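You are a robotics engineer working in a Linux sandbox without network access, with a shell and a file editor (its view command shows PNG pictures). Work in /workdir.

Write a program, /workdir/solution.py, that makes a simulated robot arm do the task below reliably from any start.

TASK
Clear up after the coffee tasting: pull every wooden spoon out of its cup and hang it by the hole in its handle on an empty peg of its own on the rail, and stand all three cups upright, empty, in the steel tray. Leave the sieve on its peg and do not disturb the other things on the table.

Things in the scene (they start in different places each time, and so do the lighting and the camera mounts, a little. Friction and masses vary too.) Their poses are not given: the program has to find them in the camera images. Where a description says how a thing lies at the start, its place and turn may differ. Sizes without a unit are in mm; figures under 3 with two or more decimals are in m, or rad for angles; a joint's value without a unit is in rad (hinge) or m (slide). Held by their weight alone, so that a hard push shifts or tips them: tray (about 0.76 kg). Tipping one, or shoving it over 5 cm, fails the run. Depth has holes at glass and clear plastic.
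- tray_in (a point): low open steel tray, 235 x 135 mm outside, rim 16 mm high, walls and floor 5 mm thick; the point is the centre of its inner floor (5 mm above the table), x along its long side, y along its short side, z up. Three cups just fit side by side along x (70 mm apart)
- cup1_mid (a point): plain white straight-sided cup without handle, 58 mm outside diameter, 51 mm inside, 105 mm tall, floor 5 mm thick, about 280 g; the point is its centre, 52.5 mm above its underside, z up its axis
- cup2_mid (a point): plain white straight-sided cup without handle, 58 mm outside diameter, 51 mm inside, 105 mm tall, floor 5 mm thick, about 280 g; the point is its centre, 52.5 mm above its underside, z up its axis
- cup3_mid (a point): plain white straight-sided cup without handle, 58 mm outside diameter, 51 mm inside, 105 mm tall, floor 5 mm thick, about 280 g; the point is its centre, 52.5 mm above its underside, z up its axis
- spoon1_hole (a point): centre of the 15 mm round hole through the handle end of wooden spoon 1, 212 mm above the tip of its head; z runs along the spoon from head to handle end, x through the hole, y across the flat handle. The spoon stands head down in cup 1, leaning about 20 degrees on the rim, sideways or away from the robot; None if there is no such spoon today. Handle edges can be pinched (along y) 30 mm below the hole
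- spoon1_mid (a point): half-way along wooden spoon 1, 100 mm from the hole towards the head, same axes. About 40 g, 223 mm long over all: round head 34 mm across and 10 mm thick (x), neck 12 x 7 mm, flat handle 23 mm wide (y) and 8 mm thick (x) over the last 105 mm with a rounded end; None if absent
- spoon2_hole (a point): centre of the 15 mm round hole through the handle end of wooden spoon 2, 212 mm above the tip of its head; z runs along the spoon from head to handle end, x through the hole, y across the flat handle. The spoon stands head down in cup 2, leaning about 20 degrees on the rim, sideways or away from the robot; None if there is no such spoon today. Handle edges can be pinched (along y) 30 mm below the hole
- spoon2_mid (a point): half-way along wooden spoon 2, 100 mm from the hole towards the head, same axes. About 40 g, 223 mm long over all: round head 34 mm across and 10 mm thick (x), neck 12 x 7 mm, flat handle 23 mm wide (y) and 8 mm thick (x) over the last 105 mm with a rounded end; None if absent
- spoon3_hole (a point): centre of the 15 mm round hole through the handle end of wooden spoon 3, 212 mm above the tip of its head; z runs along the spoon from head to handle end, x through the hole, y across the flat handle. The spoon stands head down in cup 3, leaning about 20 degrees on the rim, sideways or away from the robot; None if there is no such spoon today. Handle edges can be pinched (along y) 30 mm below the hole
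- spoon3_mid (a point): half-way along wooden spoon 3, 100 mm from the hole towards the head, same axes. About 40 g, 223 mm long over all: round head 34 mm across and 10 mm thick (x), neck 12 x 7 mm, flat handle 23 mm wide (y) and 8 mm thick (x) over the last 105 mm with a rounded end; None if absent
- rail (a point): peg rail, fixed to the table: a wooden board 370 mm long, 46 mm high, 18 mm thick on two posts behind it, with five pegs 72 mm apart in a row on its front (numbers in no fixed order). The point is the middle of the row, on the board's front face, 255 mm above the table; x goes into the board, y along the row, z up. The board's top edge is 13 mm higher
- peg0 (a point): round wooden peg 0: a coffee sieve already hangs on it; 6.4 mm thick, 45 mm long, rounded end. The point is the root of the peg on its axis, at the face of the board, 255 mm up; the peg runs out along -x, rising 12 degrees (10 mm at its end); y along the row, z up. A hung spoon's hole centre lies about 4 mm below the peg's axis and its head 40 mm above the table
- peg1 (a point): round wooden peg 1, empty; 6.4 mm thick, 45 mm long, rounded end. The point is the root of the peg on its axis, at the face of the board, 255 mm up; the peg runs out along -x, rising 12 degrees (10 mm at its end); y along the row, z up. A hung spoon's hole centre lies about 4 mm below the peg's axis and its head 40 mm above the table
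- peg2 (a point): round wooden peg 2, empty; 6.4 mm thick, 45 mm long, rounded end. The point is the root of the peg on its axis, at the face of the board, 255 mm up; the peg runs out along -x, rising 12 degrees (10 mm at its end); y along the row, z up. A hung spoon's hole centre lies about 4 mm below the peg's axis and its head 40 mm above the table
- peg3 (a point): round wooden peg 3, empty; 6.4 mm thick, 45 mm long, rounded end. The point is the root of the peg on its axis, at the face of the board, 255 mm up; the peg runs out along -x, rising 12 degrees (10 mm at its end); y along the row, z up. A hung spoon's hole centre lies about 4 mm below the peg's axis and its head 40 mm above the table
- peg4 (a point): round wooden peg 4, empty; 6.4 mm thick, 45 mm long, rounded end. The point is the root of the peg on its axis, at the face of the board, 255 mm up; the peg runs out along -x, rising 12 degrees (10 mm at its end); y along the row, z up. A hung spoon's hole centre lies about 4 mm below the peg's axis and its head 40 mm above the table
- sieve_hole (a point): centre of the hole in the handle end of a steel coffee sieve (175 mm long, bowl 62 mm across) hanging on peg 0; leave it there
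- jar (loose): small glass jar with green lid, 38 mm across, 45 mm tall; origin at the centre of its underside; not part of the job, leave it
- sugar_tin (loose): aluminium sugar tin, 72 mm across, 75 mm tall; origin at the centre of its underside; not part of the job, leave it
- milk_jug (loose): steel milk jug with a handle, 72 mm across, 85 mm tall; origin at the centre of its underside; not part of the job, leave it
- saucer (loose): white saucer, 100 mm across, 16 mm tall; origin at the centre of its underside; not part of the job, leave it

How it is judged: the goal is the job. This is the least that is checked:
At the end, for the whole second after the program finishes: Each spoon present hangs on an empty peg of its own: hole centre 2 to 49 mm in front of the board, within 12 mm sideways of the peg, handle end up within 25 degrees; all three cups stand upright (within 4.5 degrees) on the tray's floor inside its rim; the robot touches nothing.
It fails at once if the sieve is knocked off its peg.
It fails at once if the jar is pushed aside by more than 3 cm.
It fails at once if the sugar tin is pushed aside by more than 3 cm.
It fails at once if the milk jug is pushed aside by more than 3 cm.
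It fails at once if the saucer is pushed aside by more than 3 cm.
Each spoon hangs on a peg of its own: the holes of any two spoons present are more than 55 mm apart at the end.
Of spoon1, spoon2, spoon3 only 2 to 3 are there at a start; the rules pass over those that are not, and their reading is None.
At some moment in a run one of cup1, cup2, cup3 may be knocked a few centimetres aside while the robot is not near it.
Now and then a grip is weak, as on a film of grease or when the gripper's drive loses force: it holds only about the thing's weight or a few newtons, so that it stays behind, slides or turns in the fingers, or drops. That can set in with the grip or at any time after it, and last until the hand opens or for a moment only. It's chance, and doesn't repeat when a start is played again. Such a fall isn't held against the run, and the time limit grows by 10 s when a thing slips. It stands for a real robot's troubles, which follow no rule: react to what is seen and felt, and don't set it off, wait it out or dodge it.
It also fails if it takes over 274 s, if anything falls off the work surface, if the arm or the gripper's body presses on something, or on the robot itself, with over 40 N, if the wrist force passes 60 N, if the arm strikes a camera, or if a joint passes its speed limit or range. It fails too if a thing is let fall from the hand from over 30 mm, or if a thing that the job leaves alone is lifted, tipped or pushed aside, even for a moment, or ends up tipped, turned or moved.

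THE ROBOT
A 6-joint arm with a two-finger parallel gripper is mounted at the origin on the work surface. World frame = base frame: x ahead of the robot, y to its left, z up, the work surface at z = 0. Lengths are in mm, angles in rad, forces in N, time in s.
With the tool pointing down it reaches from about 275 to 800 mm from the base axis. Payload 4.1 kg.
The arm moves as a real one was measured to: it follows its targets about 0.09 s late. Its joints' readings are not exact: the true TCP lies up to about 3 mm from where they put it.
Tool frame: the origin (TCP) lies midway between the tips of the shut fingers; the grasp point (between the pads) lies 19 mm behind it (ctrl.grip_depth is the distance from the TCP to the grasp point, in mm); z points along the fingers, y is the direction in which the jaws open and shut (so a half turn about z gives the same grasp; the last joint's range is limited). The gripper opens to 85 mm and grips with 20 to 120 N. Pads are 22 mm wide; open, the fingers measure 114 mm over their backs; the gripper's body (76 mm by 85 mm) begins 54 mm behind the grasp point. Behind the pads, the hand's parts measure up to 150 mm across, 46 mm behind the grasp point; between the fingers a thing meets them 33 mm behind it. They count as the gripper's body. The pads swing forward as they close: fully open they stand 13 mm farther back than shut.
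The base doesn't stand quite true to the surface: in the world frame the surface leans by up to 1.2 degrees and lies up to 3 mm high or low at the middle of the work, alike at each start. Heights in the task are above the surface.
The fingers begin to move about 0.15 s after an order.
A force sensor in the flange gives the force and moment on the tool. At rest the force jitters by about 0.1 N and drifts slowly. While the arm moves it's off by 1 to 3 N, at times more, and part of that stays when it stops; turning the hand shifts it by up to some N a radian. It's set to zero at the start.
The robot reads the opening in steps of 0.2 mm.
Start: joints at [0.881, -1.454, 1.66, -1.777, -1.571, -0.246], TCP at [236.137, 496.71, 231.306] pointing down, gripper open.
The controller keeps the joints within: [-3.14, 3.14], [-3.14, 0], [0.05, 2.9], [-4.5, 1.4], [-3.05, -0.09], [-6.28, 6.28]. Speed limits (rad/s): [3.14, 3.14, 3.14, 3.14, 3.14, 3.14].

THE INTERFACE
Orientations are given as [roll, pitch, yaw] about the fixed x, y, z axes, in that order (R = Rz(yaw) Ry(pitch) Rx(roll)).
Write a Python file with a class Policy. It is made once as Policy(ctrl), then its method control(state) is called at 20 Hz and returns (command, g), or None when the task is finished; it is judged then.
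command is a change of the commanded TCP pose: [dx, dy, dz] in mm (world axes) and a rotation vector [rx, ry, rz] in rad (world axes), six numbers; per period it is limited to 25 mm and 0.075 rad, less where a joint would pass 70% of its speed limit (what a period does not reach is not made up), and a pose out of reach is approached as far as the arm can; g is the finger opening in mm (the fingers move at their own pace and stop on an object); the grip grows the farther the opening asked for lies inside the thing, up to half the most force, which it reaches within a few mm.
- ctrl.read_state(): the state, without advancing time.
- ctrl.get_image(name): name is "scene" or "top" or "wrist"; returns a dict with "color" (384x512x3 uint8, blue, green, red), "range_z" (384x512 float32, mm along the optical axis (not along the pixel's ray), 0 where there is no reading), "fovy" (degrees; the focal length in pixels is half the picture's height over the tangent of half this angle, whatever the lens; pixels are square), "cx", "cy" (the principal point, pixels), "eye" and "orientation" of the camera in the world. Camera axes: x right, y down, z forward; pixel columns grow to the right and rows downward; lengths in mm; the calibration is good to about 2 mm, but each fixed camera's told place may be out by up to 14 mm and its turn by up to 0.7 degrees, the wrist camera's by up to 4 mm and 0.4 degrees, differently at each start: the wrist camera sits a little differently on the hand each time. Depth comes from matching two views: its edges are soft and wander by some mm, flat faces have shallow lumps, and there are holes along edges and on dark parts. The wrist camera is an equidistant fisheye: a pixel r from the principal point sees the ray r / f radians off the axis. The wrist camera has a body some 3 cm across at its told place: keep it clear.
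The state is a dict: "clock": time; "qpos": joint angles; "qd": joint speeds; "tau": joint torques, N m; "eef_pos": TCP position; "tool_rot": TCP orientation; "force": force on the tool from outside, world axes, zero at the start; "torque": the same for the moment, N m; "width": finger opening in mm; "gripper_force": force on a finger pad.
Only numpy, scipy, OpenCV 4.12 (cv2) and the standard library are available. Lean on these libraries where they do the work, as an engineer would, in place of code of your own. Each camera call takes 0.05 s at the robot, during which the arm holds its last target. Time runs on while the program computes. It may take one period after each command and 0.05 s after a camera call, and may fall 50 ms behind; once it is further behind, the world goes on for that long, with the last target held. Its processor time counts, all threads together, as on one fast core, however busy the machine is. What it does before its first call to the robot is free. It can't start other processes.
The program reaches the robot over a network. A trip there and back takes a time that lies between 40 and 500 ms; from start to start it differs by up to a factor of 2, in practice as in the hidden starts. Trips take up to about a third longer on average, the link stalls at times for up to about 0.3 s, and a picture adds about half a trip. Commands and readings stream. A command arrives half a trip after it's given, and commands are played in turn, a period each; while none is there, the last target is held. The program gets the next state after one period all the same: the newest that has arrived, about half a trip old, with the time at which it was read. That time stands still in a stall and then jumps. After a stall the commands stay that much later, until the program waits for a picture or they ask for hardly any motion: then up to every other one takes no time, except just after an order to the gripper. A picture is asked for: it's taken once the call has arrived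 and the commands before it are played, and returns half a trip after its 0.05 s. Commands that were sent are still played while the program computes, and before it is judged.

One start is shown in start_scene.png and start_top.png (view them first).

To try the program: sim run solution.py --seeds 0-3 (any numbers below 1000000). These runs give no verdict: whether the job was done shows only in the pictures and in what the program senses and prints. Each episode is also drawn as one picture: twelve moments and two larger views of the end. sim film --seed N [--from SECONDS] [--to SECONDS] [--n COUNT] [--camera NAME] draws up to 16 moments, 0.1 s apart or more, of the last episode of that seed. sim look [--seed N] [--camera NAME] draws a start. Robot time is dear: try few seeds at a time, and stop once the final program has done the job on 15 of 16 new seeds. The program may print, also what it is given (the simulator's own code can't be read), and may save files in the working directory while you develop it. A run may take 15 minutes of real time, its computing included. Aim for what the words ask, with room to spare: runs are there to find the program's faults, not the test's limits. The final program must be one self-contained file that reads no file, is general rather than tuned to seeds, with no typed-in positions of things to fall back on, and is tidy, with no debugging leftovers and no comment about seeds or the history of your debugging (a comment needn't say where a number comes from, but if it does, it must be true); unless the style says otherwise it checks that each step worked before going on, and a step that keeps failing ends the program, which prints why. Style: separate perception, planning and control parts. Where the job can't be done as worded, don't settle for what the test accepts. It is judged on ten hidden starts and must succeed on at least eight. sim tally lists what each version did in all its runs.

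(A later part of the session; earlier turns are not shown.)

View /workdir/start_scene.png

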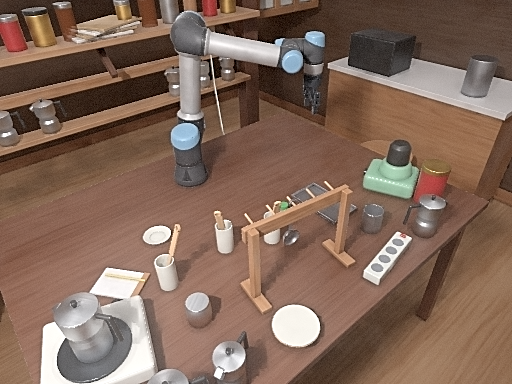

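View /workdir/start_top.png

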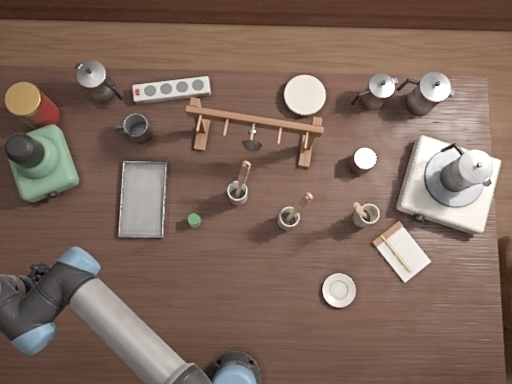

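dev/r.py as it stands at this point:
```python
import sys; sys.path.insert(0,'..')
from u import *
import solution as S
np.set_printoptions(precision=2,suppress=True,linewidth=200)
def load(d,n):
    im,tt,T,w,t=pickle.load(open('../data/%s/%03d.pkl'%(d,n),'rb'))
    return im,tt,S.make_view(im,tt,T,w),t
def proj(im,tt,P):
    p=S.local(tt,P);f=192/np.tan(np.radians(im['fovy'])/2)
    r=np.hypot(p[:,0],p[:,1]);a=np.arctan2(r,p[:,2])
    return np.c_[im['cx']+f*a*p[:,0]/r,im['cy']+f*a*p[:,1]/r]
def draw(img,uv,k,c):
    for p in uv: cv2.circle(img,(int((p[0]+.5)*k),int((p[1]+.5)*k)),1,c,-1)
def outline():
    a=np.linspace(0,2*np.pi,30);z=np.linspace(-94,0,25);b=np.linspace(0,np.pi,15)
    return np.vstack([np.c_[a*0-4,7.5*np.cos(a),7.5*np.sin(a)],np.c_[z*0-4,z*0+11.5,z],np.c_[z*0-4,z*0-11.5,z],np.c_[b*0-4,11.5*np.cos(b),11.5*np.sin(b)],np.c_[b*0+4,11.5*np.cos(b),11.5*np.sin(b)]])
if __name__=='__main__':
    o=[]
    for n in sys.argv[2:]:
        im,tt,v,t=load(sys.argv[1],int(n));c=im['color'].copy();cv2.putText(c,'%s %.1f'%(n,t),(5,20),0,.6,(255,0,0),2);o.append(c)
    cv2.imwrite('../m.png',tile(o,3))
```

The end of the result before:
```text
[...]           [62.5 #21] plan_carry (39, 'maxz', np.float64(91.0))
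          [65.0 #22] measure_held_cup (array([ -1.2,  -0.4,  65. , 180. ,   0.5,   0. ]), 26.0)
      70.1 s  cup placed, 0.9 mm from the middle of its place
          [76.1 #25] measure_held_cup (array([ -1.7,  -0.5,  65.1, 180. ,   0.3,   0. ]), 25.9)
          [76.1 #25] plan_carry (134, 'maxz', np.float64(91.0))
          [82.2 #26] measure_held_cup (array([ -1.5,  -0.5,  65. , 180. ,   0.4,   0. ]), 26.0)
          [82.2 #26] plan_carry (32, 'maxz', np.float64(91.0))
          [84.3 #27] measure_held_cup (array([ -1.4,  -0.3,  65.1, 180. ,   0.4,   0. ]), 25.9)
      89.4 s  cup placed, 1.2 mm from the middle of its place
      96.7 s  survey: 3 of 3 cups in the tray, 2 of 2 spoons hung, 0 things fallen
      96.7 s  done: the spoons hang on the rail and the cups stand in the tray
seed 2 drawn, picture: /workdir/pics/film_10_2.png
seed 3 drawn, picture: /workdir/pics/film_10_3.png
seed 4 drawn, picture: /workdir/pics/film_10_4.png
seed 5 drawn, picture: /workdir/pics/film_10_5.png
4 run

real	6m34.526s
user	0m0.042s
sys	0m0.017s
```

```bash
cd /workdir/dev; cat > t3.py <<'E'
from r import *
d=sys.argv[1];sc=None
for grp in sys.argv[2:]:
    a,b=map(int,grp.split('-'));vs=[load(d,n)[2] for n in range(a,b+1)]
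    if a==0:
        surf=S.fit_surface(np.vstack([v.points[::8] for v in vs[:4]]));vs=[v.moved(np.linalg.inv(surf)) for v in vs[:4]]+vs[4:]
    sc=S.read_scene(vs,sc);print(grp)
    for c in sc.cups: print(' cup',S.to_row(c.frame))
    for s in sc.spoons: print(' spoon',S.to_row(s.frame),s.cup is not None)
    print(' hung',list(sc.hung))
E
python3 t3.py r218930035 0-3 0-7 8-11 8-15 16-19 16-23; python3 r.py r218930035 0 1 2 3 4 5 6 7 30 31 32 33
```

View /workdir/m.png

```text
0-3
 cup [454.95  18.13   0.     0.     0.     0.  ]
 cup [ 503.46 -151.01    0.      0.      0.      0.  ]
 cup [ 415.75 -273.26    0.      0.      0.      0.  ]
 cup [ 661.26 -145.28    0.      0.      0.      0.  ]
 spoon [ 542.87 -198.71  203.56    0.      0.38   -0.87] True
 spoon [ 432.4  -334.18  203.33   -0.02    0.4    -1.28] True
 hung []
0-7
 cup [454.49  17.73   0.     0.     0.     0.  ]
 cup [ 415.69 -272.77    0.      0.      0.      0.  ]
 cup [ 504.06 -150.83    0.      0.      0.      0.  ]
 cup [ 661.35 -145.24    0.      0.      0.      0.  ]
 spoon [ 431.54 -333.82  203.43    0.06    0.39   -1.28] True
 spoon [ 543.01 -198.63  203.52   -0.02    0.37   -0.87] True
 hung []
8-11
 cup [454.28  17.17   0.     0.     0.     0.  ]
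 cup [ 503.48 -151.45    0.      0.      0.      0.  ]
 cup [ 416.02 -273.57    0.      0.      0.      0.  ]
 cup [ 661.43 -144.69    0.      0.      0.      0.  ]
 spoon [ 543.73 -197.83  203.44   -0.02    0.37   -0.89] True
 spoon [ 433.41 -333.85  203.46   -0.04    0.39   -1.29] True
 hung []
8-15
 cup [454.3   17.59   0.     0.     0.     0.  ]
 cup [ 504.24 -151.12    0.      0.      0.      0.  ]
 cup [ 398.7  -223.92    0.      0.      0.      0.  ]
 cup [ 415.84 -273.14    0.      0.      0.      0.  ]
 cup [ 661.56 -144.63    0.      0.      0.      0.  ]
 spoon [ 543.48 -198.22  203.36   -0.03    0.37   -0.91] True
 spoon [ 416.79 -282.69  203.46   -0.06    0.38   -1.31] True
 spoon [ 433.41 -333.85  203.46   -0.04    0.39   -1.29] True
 hung []
16-19
 cup [453.98  16.95   0.     0.     0.     0.  ]
 cup [ 503.4  -151.51    0.      0.      0.      0.  ]
 cup [ 399.64 -224.82    0.      0.      0.      0.  ]
 spoon [ 543.31 -198.89  203.25   -0.02    0.39   -0.91] True
 spoon [ 417.08 -283.24  203.48   -0.02    0.37   -1.26] True
 hung []
16-23
 cup [454.55  17.78   0.     0.     0.     0.  ]
 cup [ 399.47 -224.58    0.      0.      0.      0.  ]
 cup [ 503.93 -151.02    0.      0.      0.      0.  ]
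 spoon [ 416.73 -283.05  203.47   -0.05    0.38   -1.3 ] True
 spoon [ 543.32 -198.94  203.21   -0.04    0.39   -0.92] True
 spoon [ 817.1  -249.54   30.32    0.76    1.57   -0.77] False
 hung []
```

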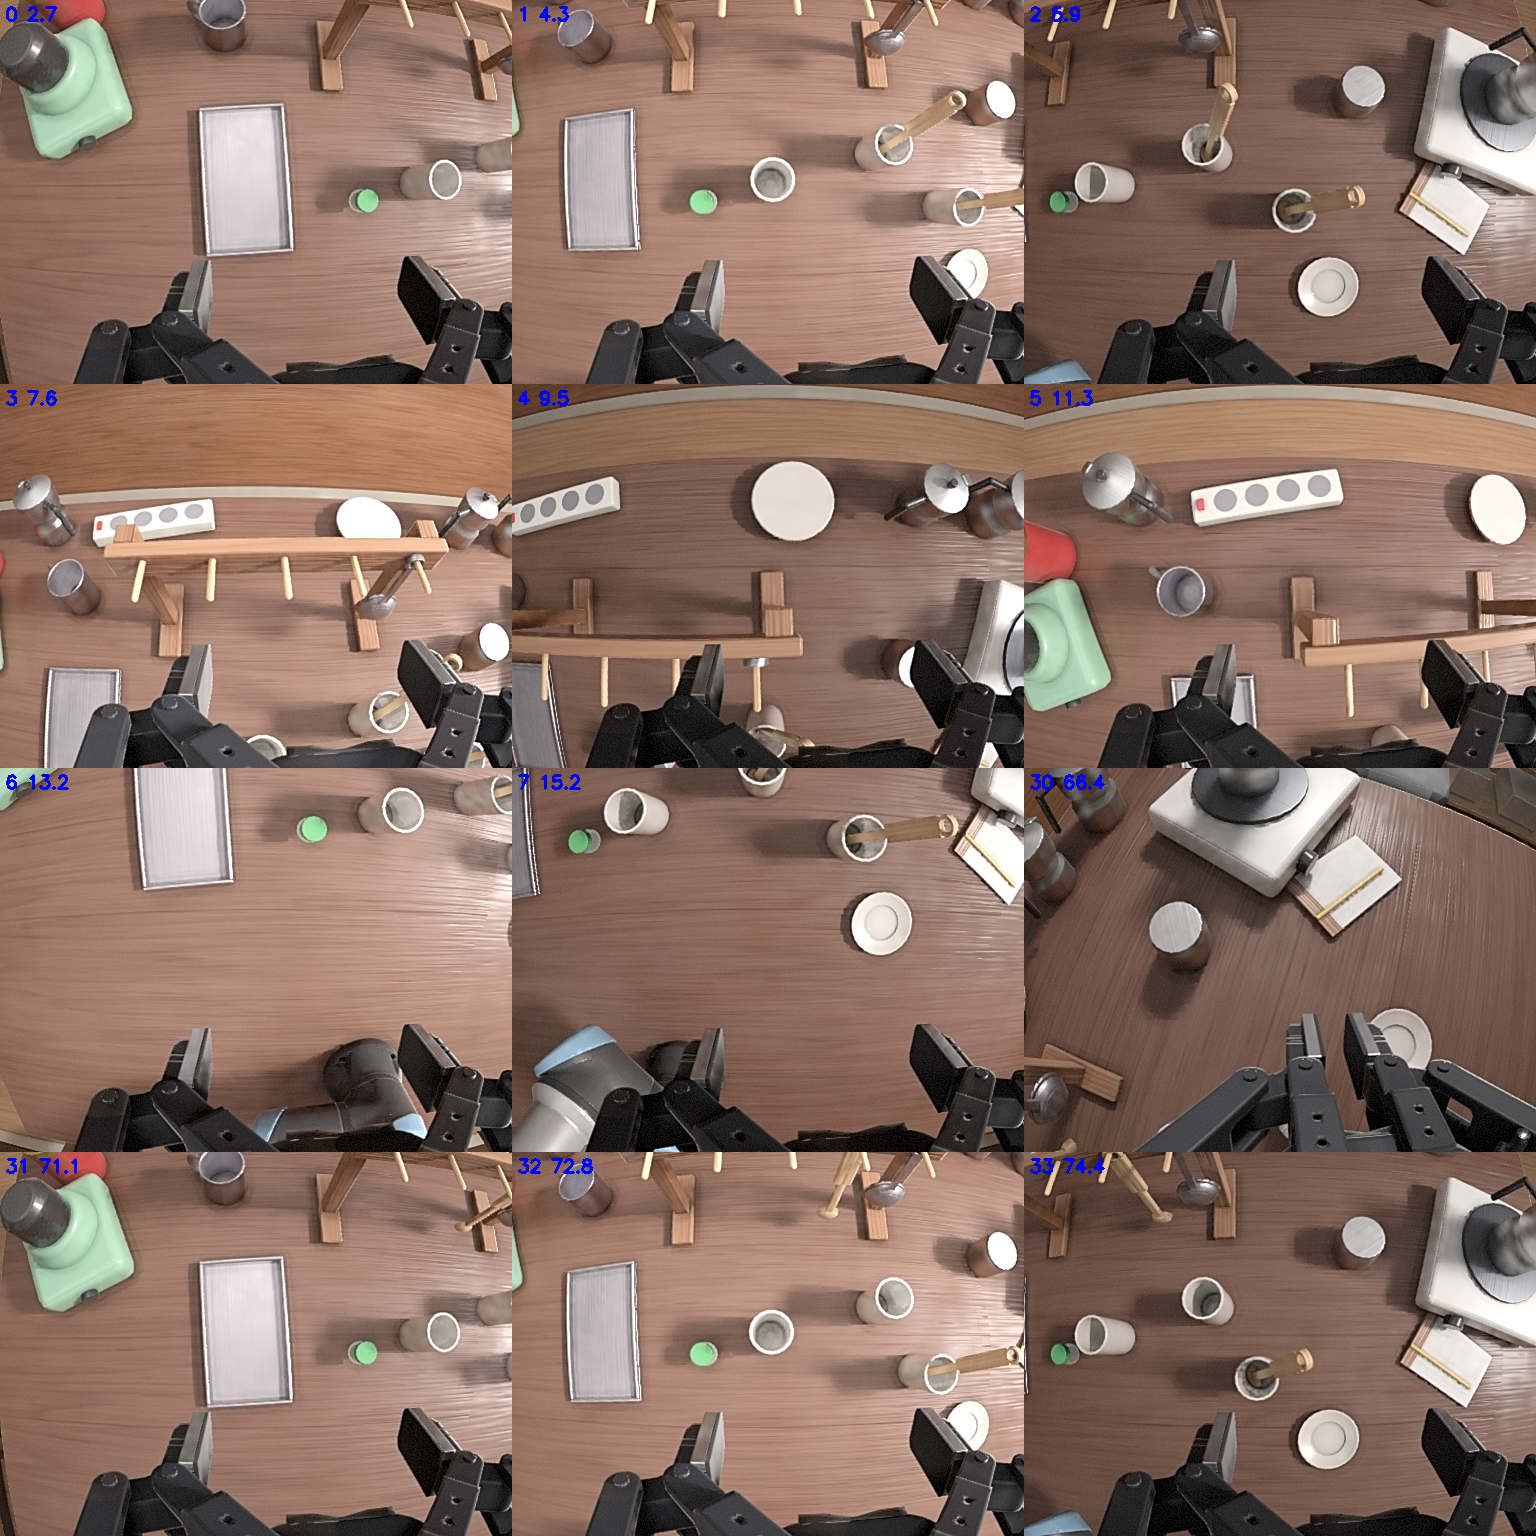

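```bash
cd /workdir/dev; python3 - <<'E'
from r import *
L=np.array(pickle.load(open('../data/r218929619/log','rb')))
print(L[(L[:,0]>47.3)&(L[:,0]<55)][::3,:10])
E
cat > t4.py <<'E'
from r import *
for d,grp in (('r218930035',range(0,4)),('r218930035',range(31,35)),('r218929619',range(0,4)),('r218929746',range(0,4)),('r218929618',range(0,4)),('r218929618',[13]),('r218929618',[4]),('r218929618',[28]),('r218929618',range(29,33))):
    vs=[load(d,n)[2] for n in grp]
    P=np.vstack([S.levelled(v) for v in vs]);C=np.vstack([v.colours for v in vs])
    print(d,grp)
    for c in S.find_upright_cups(P):
        q=P-[*c.xy,0];r=np.hypot(q[:,0],q[:,1]);a=np.arctan2(q[:,1],q[:,0]);on=abs(r-27.25)<3.5
        cov=lambda m:np.mean(np.histogram(a[m],24,(-np.pi,np.pi))[0]>0).round(2)
        b=S.between(q[:,2],89,117)
        print('  ',c.xy,'rim',cov(on&b),'above',cov(on&S.between(q[:,2],114,130)),'below',cov(on&S.between(q[:,2],45,80)),'inner',(b&(r<20)).sum()/(b&on).sum(),'n',(b&on).sum(),np.median(q[on&b,2]),np.median(C[on&b],axis=0))
        f=S.find_standing_spoon(P,c)
        if f is not None:
            m=(abs(S.spoon_distance(S.local(f,P)))<2)&(P[:,2]>115);h=cv2.cvtColor(C[m][None],cv2.COLOR_BGR2HSV)[0];print('      spoon hsv',np.percentile(h,[5,50,95],axis=0).T.tolist())
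    h=cv2.cvtColor(C[abs(P[:,2])<2][None],cv2.COLOR_BGR2HSV)[0];print('      table hsv',np.percentile(h,[5,50,95],axis=0).T.tolist())
E
python3 t4.py
```

```text
[[ 47.33 578.58 200.9   94.25  -0.98   0.79  -3.52  55.76  65.22  49.  ]
 [ 47.48 582.29 215.35  94.49  -1.55   1.52  -3.19  55.76  65.22  49.  ]
 [ 47.63 583.34 232.43  94.66  -1.93   1.38  -3.91  55.76  65.22  49.  ]
 [ 47.78 587.32 246.94  94.9   -1.99   2.57  -3.5   55.76  65.22  49.  ]
 [ 47.93 593.51 255.99  95.02  -0.75   2.87  -3.62  55.76  65.22  49.  ]
 [ 48.08 595.84 258.55  94.91  -1.1    1.62  -3.47  55.76  65.22  49.  ]
 [ 48.23 596.05 258.68  94.97  -1.25   1.5   -3.6   55.76  65.22  49.  ]
 [ 48.38 596.03 258.67  94.97  -1.25   1.36  -3.38  55.76  65.22  49.  ]
 [ 48.53 596.03 258.67  94.99  -1.1    1.45  -3.47  55.76  65.21  49.  ]
 [ 48.67 596.04 258.68  94.98  -0.91   1.58  -3.65  55.76  65.22  49.  ]
 [ 48.83 596.03 258.68  94.99  -1.09   1.37  -3.69  55.76  65.21  49.  ]
 [ 48.98 596.04 258.68  94.99  -1.14   1.67  -3.57  55.76  65.22  49.  ]
 [ 49.13 596.02 258.68  94.98  -1.01   1.52  -3.5   55.76  65.21  49.  ]
 [ 49.45 596.03 258.67  94.98  -1.     1.56  -3.81  55.76  65.22  49.  ]
 [ 49.6  595.99 258.7   94.98  -0.74   1.57  -3.63  55.76  65.22  49.  ]
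 [ 49.75 594.47 259.52  94.26  -1.35   1.67  -3.15  55.76  65.21  49.  ]
 [ 49.89 593.39 260.23  90.32  -0.73   1.6   -3.44  55.76  65.21  49.  ]
 [ 50.05 593.25 260.34  83.97  -1.5    1.35  -3.87  55.76  65.21  49.  ]
 [ 50.2  593.16 260.35  79.45  -1.27   1.73  -3.46  55.76  65.22  49.  ]
 [ 50.34 593.2  260.37  78.7   -1.19   2.09  -3.12  55.76  65.21  49.  ]
 [ 50.5  593.23 260.39  78.74  -1.22   2.13  -3.24  55.76  65.21  49.  ]
 [ 50.65 593.23 260.39  78.72  -1.26   1.82  -3.14  55.76  65.21  49.  ]
 [ 50.79 593.23 260.38  78.74  -1.04   2.03  -3.12  55.76  65.21  49.  ]
 [ 50.95 593.23 260.4   78.73  -1.26   2.23  -3.14  55.76  65.21  49.  ]
 [ 51.1  593.23 260.39  78.73  -1.16   1.98  -2.86  55.76  65.21  49.  ]
 [ 51.25 593.23 260.38  78.72  -1.17   2.27  -3.04  55.76  65.21  49.  ]
 [ 51.4  593.23 260.39  78.74  -1.24   2.12  -3.27  55.76  65.21  49.  ]
 [ 51.53 593.21 260.4   78.72  -1.2    2.15  -3.12  55.76  65.21  49.  ]
 [ 51.7  593.23 260.4   78.35  -1.41   2.11  -2.82  55.76  65.21  49.  ]
 [ 51.84 593.22 260.41  77.56  -1.53   2.21  -3.49  55.76  65.21  49.  ]
 [ 51.99 593.22 260.4   76.63  -1.21   2.    -3.12  55.76  65.21  49.  ]
 [ 52.13 593.3  260.44  75.91  -0.81   1.63   0.77  55.76  65.34  49.  ]
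 [ 52.3  593.65 260.51  75.71  -3.63   0.64  10.06  55.93  66.49  49.  ]
 [ 52.45 593.7  260.54  75.75  -2.59   1.25   7.31  55.76  66.53  49.  ]
 [ 52.58 593.43 260.51  75.9   -0.94   2.4   -0.06  55.76  65.43  49.  ]
 [ 52.74 593.23 260.43  76.28  -1.4    1.99  -3.62  55.76  65.08  49.  ]
 [ 52.89 593.22 260.43  76.33  -1.27   1.81  -3.09  55.76  65.08  49.  ]
 [ 53.04 593.21 260.43  76.3   -1.29   1.55  -3.52  55.76  65.08  49.  ]
 [ 53.19 593.2  260.43  76.3   -1.1    1.7   -3.42  55.76  65.08  49.  ]
 [ 53.35 593.21 260.43  76.33  -1.17   1.79  -3.45  55.76  65.08  49.  ]
 [ 53.49 593.22 260.43  76.34  -1.3    1.75  -3.39  55.76  65.08  49.  ]
 [ 53.65 593.2  260.44  76.32  -1.34   1.96  -3.63  55.76  65.08  49.  ]
 [ 53.8  593.22 260.42  76.33  -1.11   2.01  -3.36  55.76  65.08  85.  ]
 [ 53.94 593.2  260.43  76.32  -1.54   1.48  -3.56  55.76  65.08  85.  ]
 [ 54.1  593.41 260.46  76.6   -1.33   1.73   0.14  66.47   0.    85.  ]
 [ 54.24 593.43 260.48  76.7   -1.31   1.53   0.07  84.49   0.    85.  ]
 [ 54.4  593.42 260.47  76.67  -1.18   1.72  -0.04  85.     0.    85.  ]
 [ 54.54 593.43 260.48  76.71  -1.25   1.61   0.15  85.     0.    85.  ]
 [ 54.7  593.42 260.46  76.75  -1.45   1.48  -0.19  85.     0.    85.  ]
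 [ 54.85 593.34 260.34  79.73  -1.52   1.88  -0.74  85.     0.    85.  ]]
r218930035 range(0, 4)
   [455.45  16.41] rim 1.0 above 0.0 below 0.79 inner 0.0 n 985 97.92878435655727 [172. 180. 190.]
   [ 504.06 -152.49] rim 1.0 above 0.21 below 0.92 inner 0.11101905550952776 n 1207 97.7900308789247 [142. 157. 173.]
      spoon hsv [[13.0, 14.0, 15.0], [71.0, 94.0, 108.0], [121.0, 173.0, 243.0]]
   [ 416.32 -274.88] rim 1.0 above 0.17 below 0.71 inner 0.18694885361552027 n 567 98.37965786610094 [132. 145. 162.]
      spoon hsv [[13.0, 14.0, 15.0], [79.15, 101.0, 111.0], [118.0, 149.0, 226.0]]
   [ 661.85 -147.18] rim 0.62 above 0.67 below 0.08 inner 0.08602150537634409 n 186 111.8796313703478 [57.  69.5 98. ]
      table hsv [[8.0, 9.0, 9.0], [56.0, 83.0, 98.0], [95.0, 152.0, 200.0]]
r218930035 range(31, 35)
   [453.98  17.08] rim 1.0 above 0.0 below 0.88 inner 0.0 n 879 97.85196194753496 [174. 182. 192.]
   [ 501.77 -153.29] rim 1.0 above 0.0 below 0.96 inner 0.0 n 1186 97.66622331008526 [173. 182. 192.]
   [ 395.68 -226.13] rim 1.0 above 0.17 below 0.71 inner 0.19117647058823528 n 476 97.469225028782 [148.  160.  177.5]
      spoon hsv [[13.0, 14.0, 15.0], [78.0, 100.0, 109.0], [118.0, 166.0, 225.79999999999995]]
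   [ 662.01 -144.59] rim 0.62 above 0.67 below 0.08 inner 0.08974358974358974 n 156 112.4524780461605 [ 59.   74.5 107. ]
      table hsv [[8.0, 9.0, 9.0], [57.0, 83.0, 98.0], [95.0, 152.0, 200.0]]
r218929619 range(0, 4)
   [498.38 -35.58] rim 1.0 above 0.0 below 0.96 inner 0.0 n 1215 97.7079499517583 [187. 190. 199.]
   [ 477.4 -388.2] rim 1.0 above 0.17 below 0.71 inner 0.14583333333333334 n 576 98.36508886965386 [147. 155. 170.]
      spoon hsv [[13.0, 14.0, 15.0], [76.0, 92.0, 125.75], [104.25, 194.0, 213.75]]
   [ 453.09 -180.28] rim 1.0 above 0.17 below 0.75 inner 0.21513353115727002 n 674 98.35736588045135 [173.  178.  189.5]
      spoon hsv [[13.0, 14.0, 15.0], [71.0, 92.0, 108.0], [119.0, 159.0, 229.0]]
      table hsv [[8.0, 8.0, 9.0], [57.0, 84.0, 98.0], [88.0, 139.0, 179.0]]
r218929746 range(0, 4)
   [425.02  17.09] rim 1.0 above 0.0 below 0.79 inner 0.0 n 839 98.17355468443749 [183. 190. 195.]
   [ 415.19 -318.08] rim 1.0 above 0.12 below 0.67 inner 0.14565826330532214 n 714 97.92076426262602 [146. 155. 168.]
      spoon hsv [[13.0, 14.0, 15.0], [70.0, 87.0, 102.0], [123.0, 134.0, 230.0]]
   [ 449.1  -183.68] rim 1.0 above 0.12 below 0.79 inner 0.142578125 n 512 98.1660855081305 [173. 185. 197.]
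      spoon hsv [[14.0, 15.0, 16.0], [63.0, 85.0, 106.0], [137.9, 216.0, 250.0999999999999]]
      table hsv [[8.0, 9.0, 10.0], [50.0, 78.0, 95.0], [97.0, 154.0, 199.0]]
r218929618 range(0, 4)
   [ 449.65 -280.36] rim 1.0 above 0.0 below 0.79 inner 0.0 n 593 97.42358397081095 [184. 189. 197.]
   [503.07  59.64] rim 1.0 above 0.17 below 1.0 inner 0.142433234421365 n 1011 98.59477275194065 [187. 192. 202.]
      spoon hsv [[14.0, 15.0, 20.0], [53.0, 75.0, 94.0], [174.5, 214.0, 255.0]]
   [ 536.   -211.02] rim 1.0 above 0.17 below 0.83 inner 0.18243243243243243 n 740 98.36519600112692 [186.  191.5 200. ]
      spoon hsv [[14.0, 15.0, 15.0], [70.0, 83.0, 97.0], [124.0, 192.0, 227.0]]
      table hsv [[8.0, 9.0, 10.0], [62.0, 89.0, 110.0], [83.0, 146.0, 190.0]]
r218929618 [13]
      table hsv [[9.0, 9.0, 10.0], [81.0, 91.0, 111.0], [93.0, 155.0, 176.0]]
r218929618 [4]
      table hsv [[8.0, 9.0, 10.0], [63.0, 92.0, 120.0], [53.0, 104.0, 133.0]]
r218929618 [28]
   [353.85 282.32] rim 1.0 above 0.0 below 0.67 inner 0.0 n 1799 105.24560137910882 [211. 215. 222.]
   [420.13 275.54] rim 1.0 above 0.0 below 0.33 inner 0.0 n 1181 108.37480768367296 [230. 232. 238.]
      table hsv [[8.0, 9.0, 10.0], [44.0, 89.0, 105.0], [106.0, 159.0, 211.0]]
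r218929618 range(29, 33)
   [489.09 264.3 ] rim 1.0 above 0.0 below 0.92 inner 0.0 n 1055 101.97456824073639 [246. 250. 255.]
   [352.69 280.19] rim 1.0 above 0.0 below 0.83 inner 0.0 n 789 101.67763767807986 [243. 246. 253.]
   [418.24 271.76] rim 1.0 above 0.0 below 0.88 inner 0.0 n 864 101.52584478004246 [249. 252. 255.]
      table hsv [[8.0, 9.0, 10.0], [63.0, 89.0, 109.0], [89.0, 144.0, 188.0]]
```

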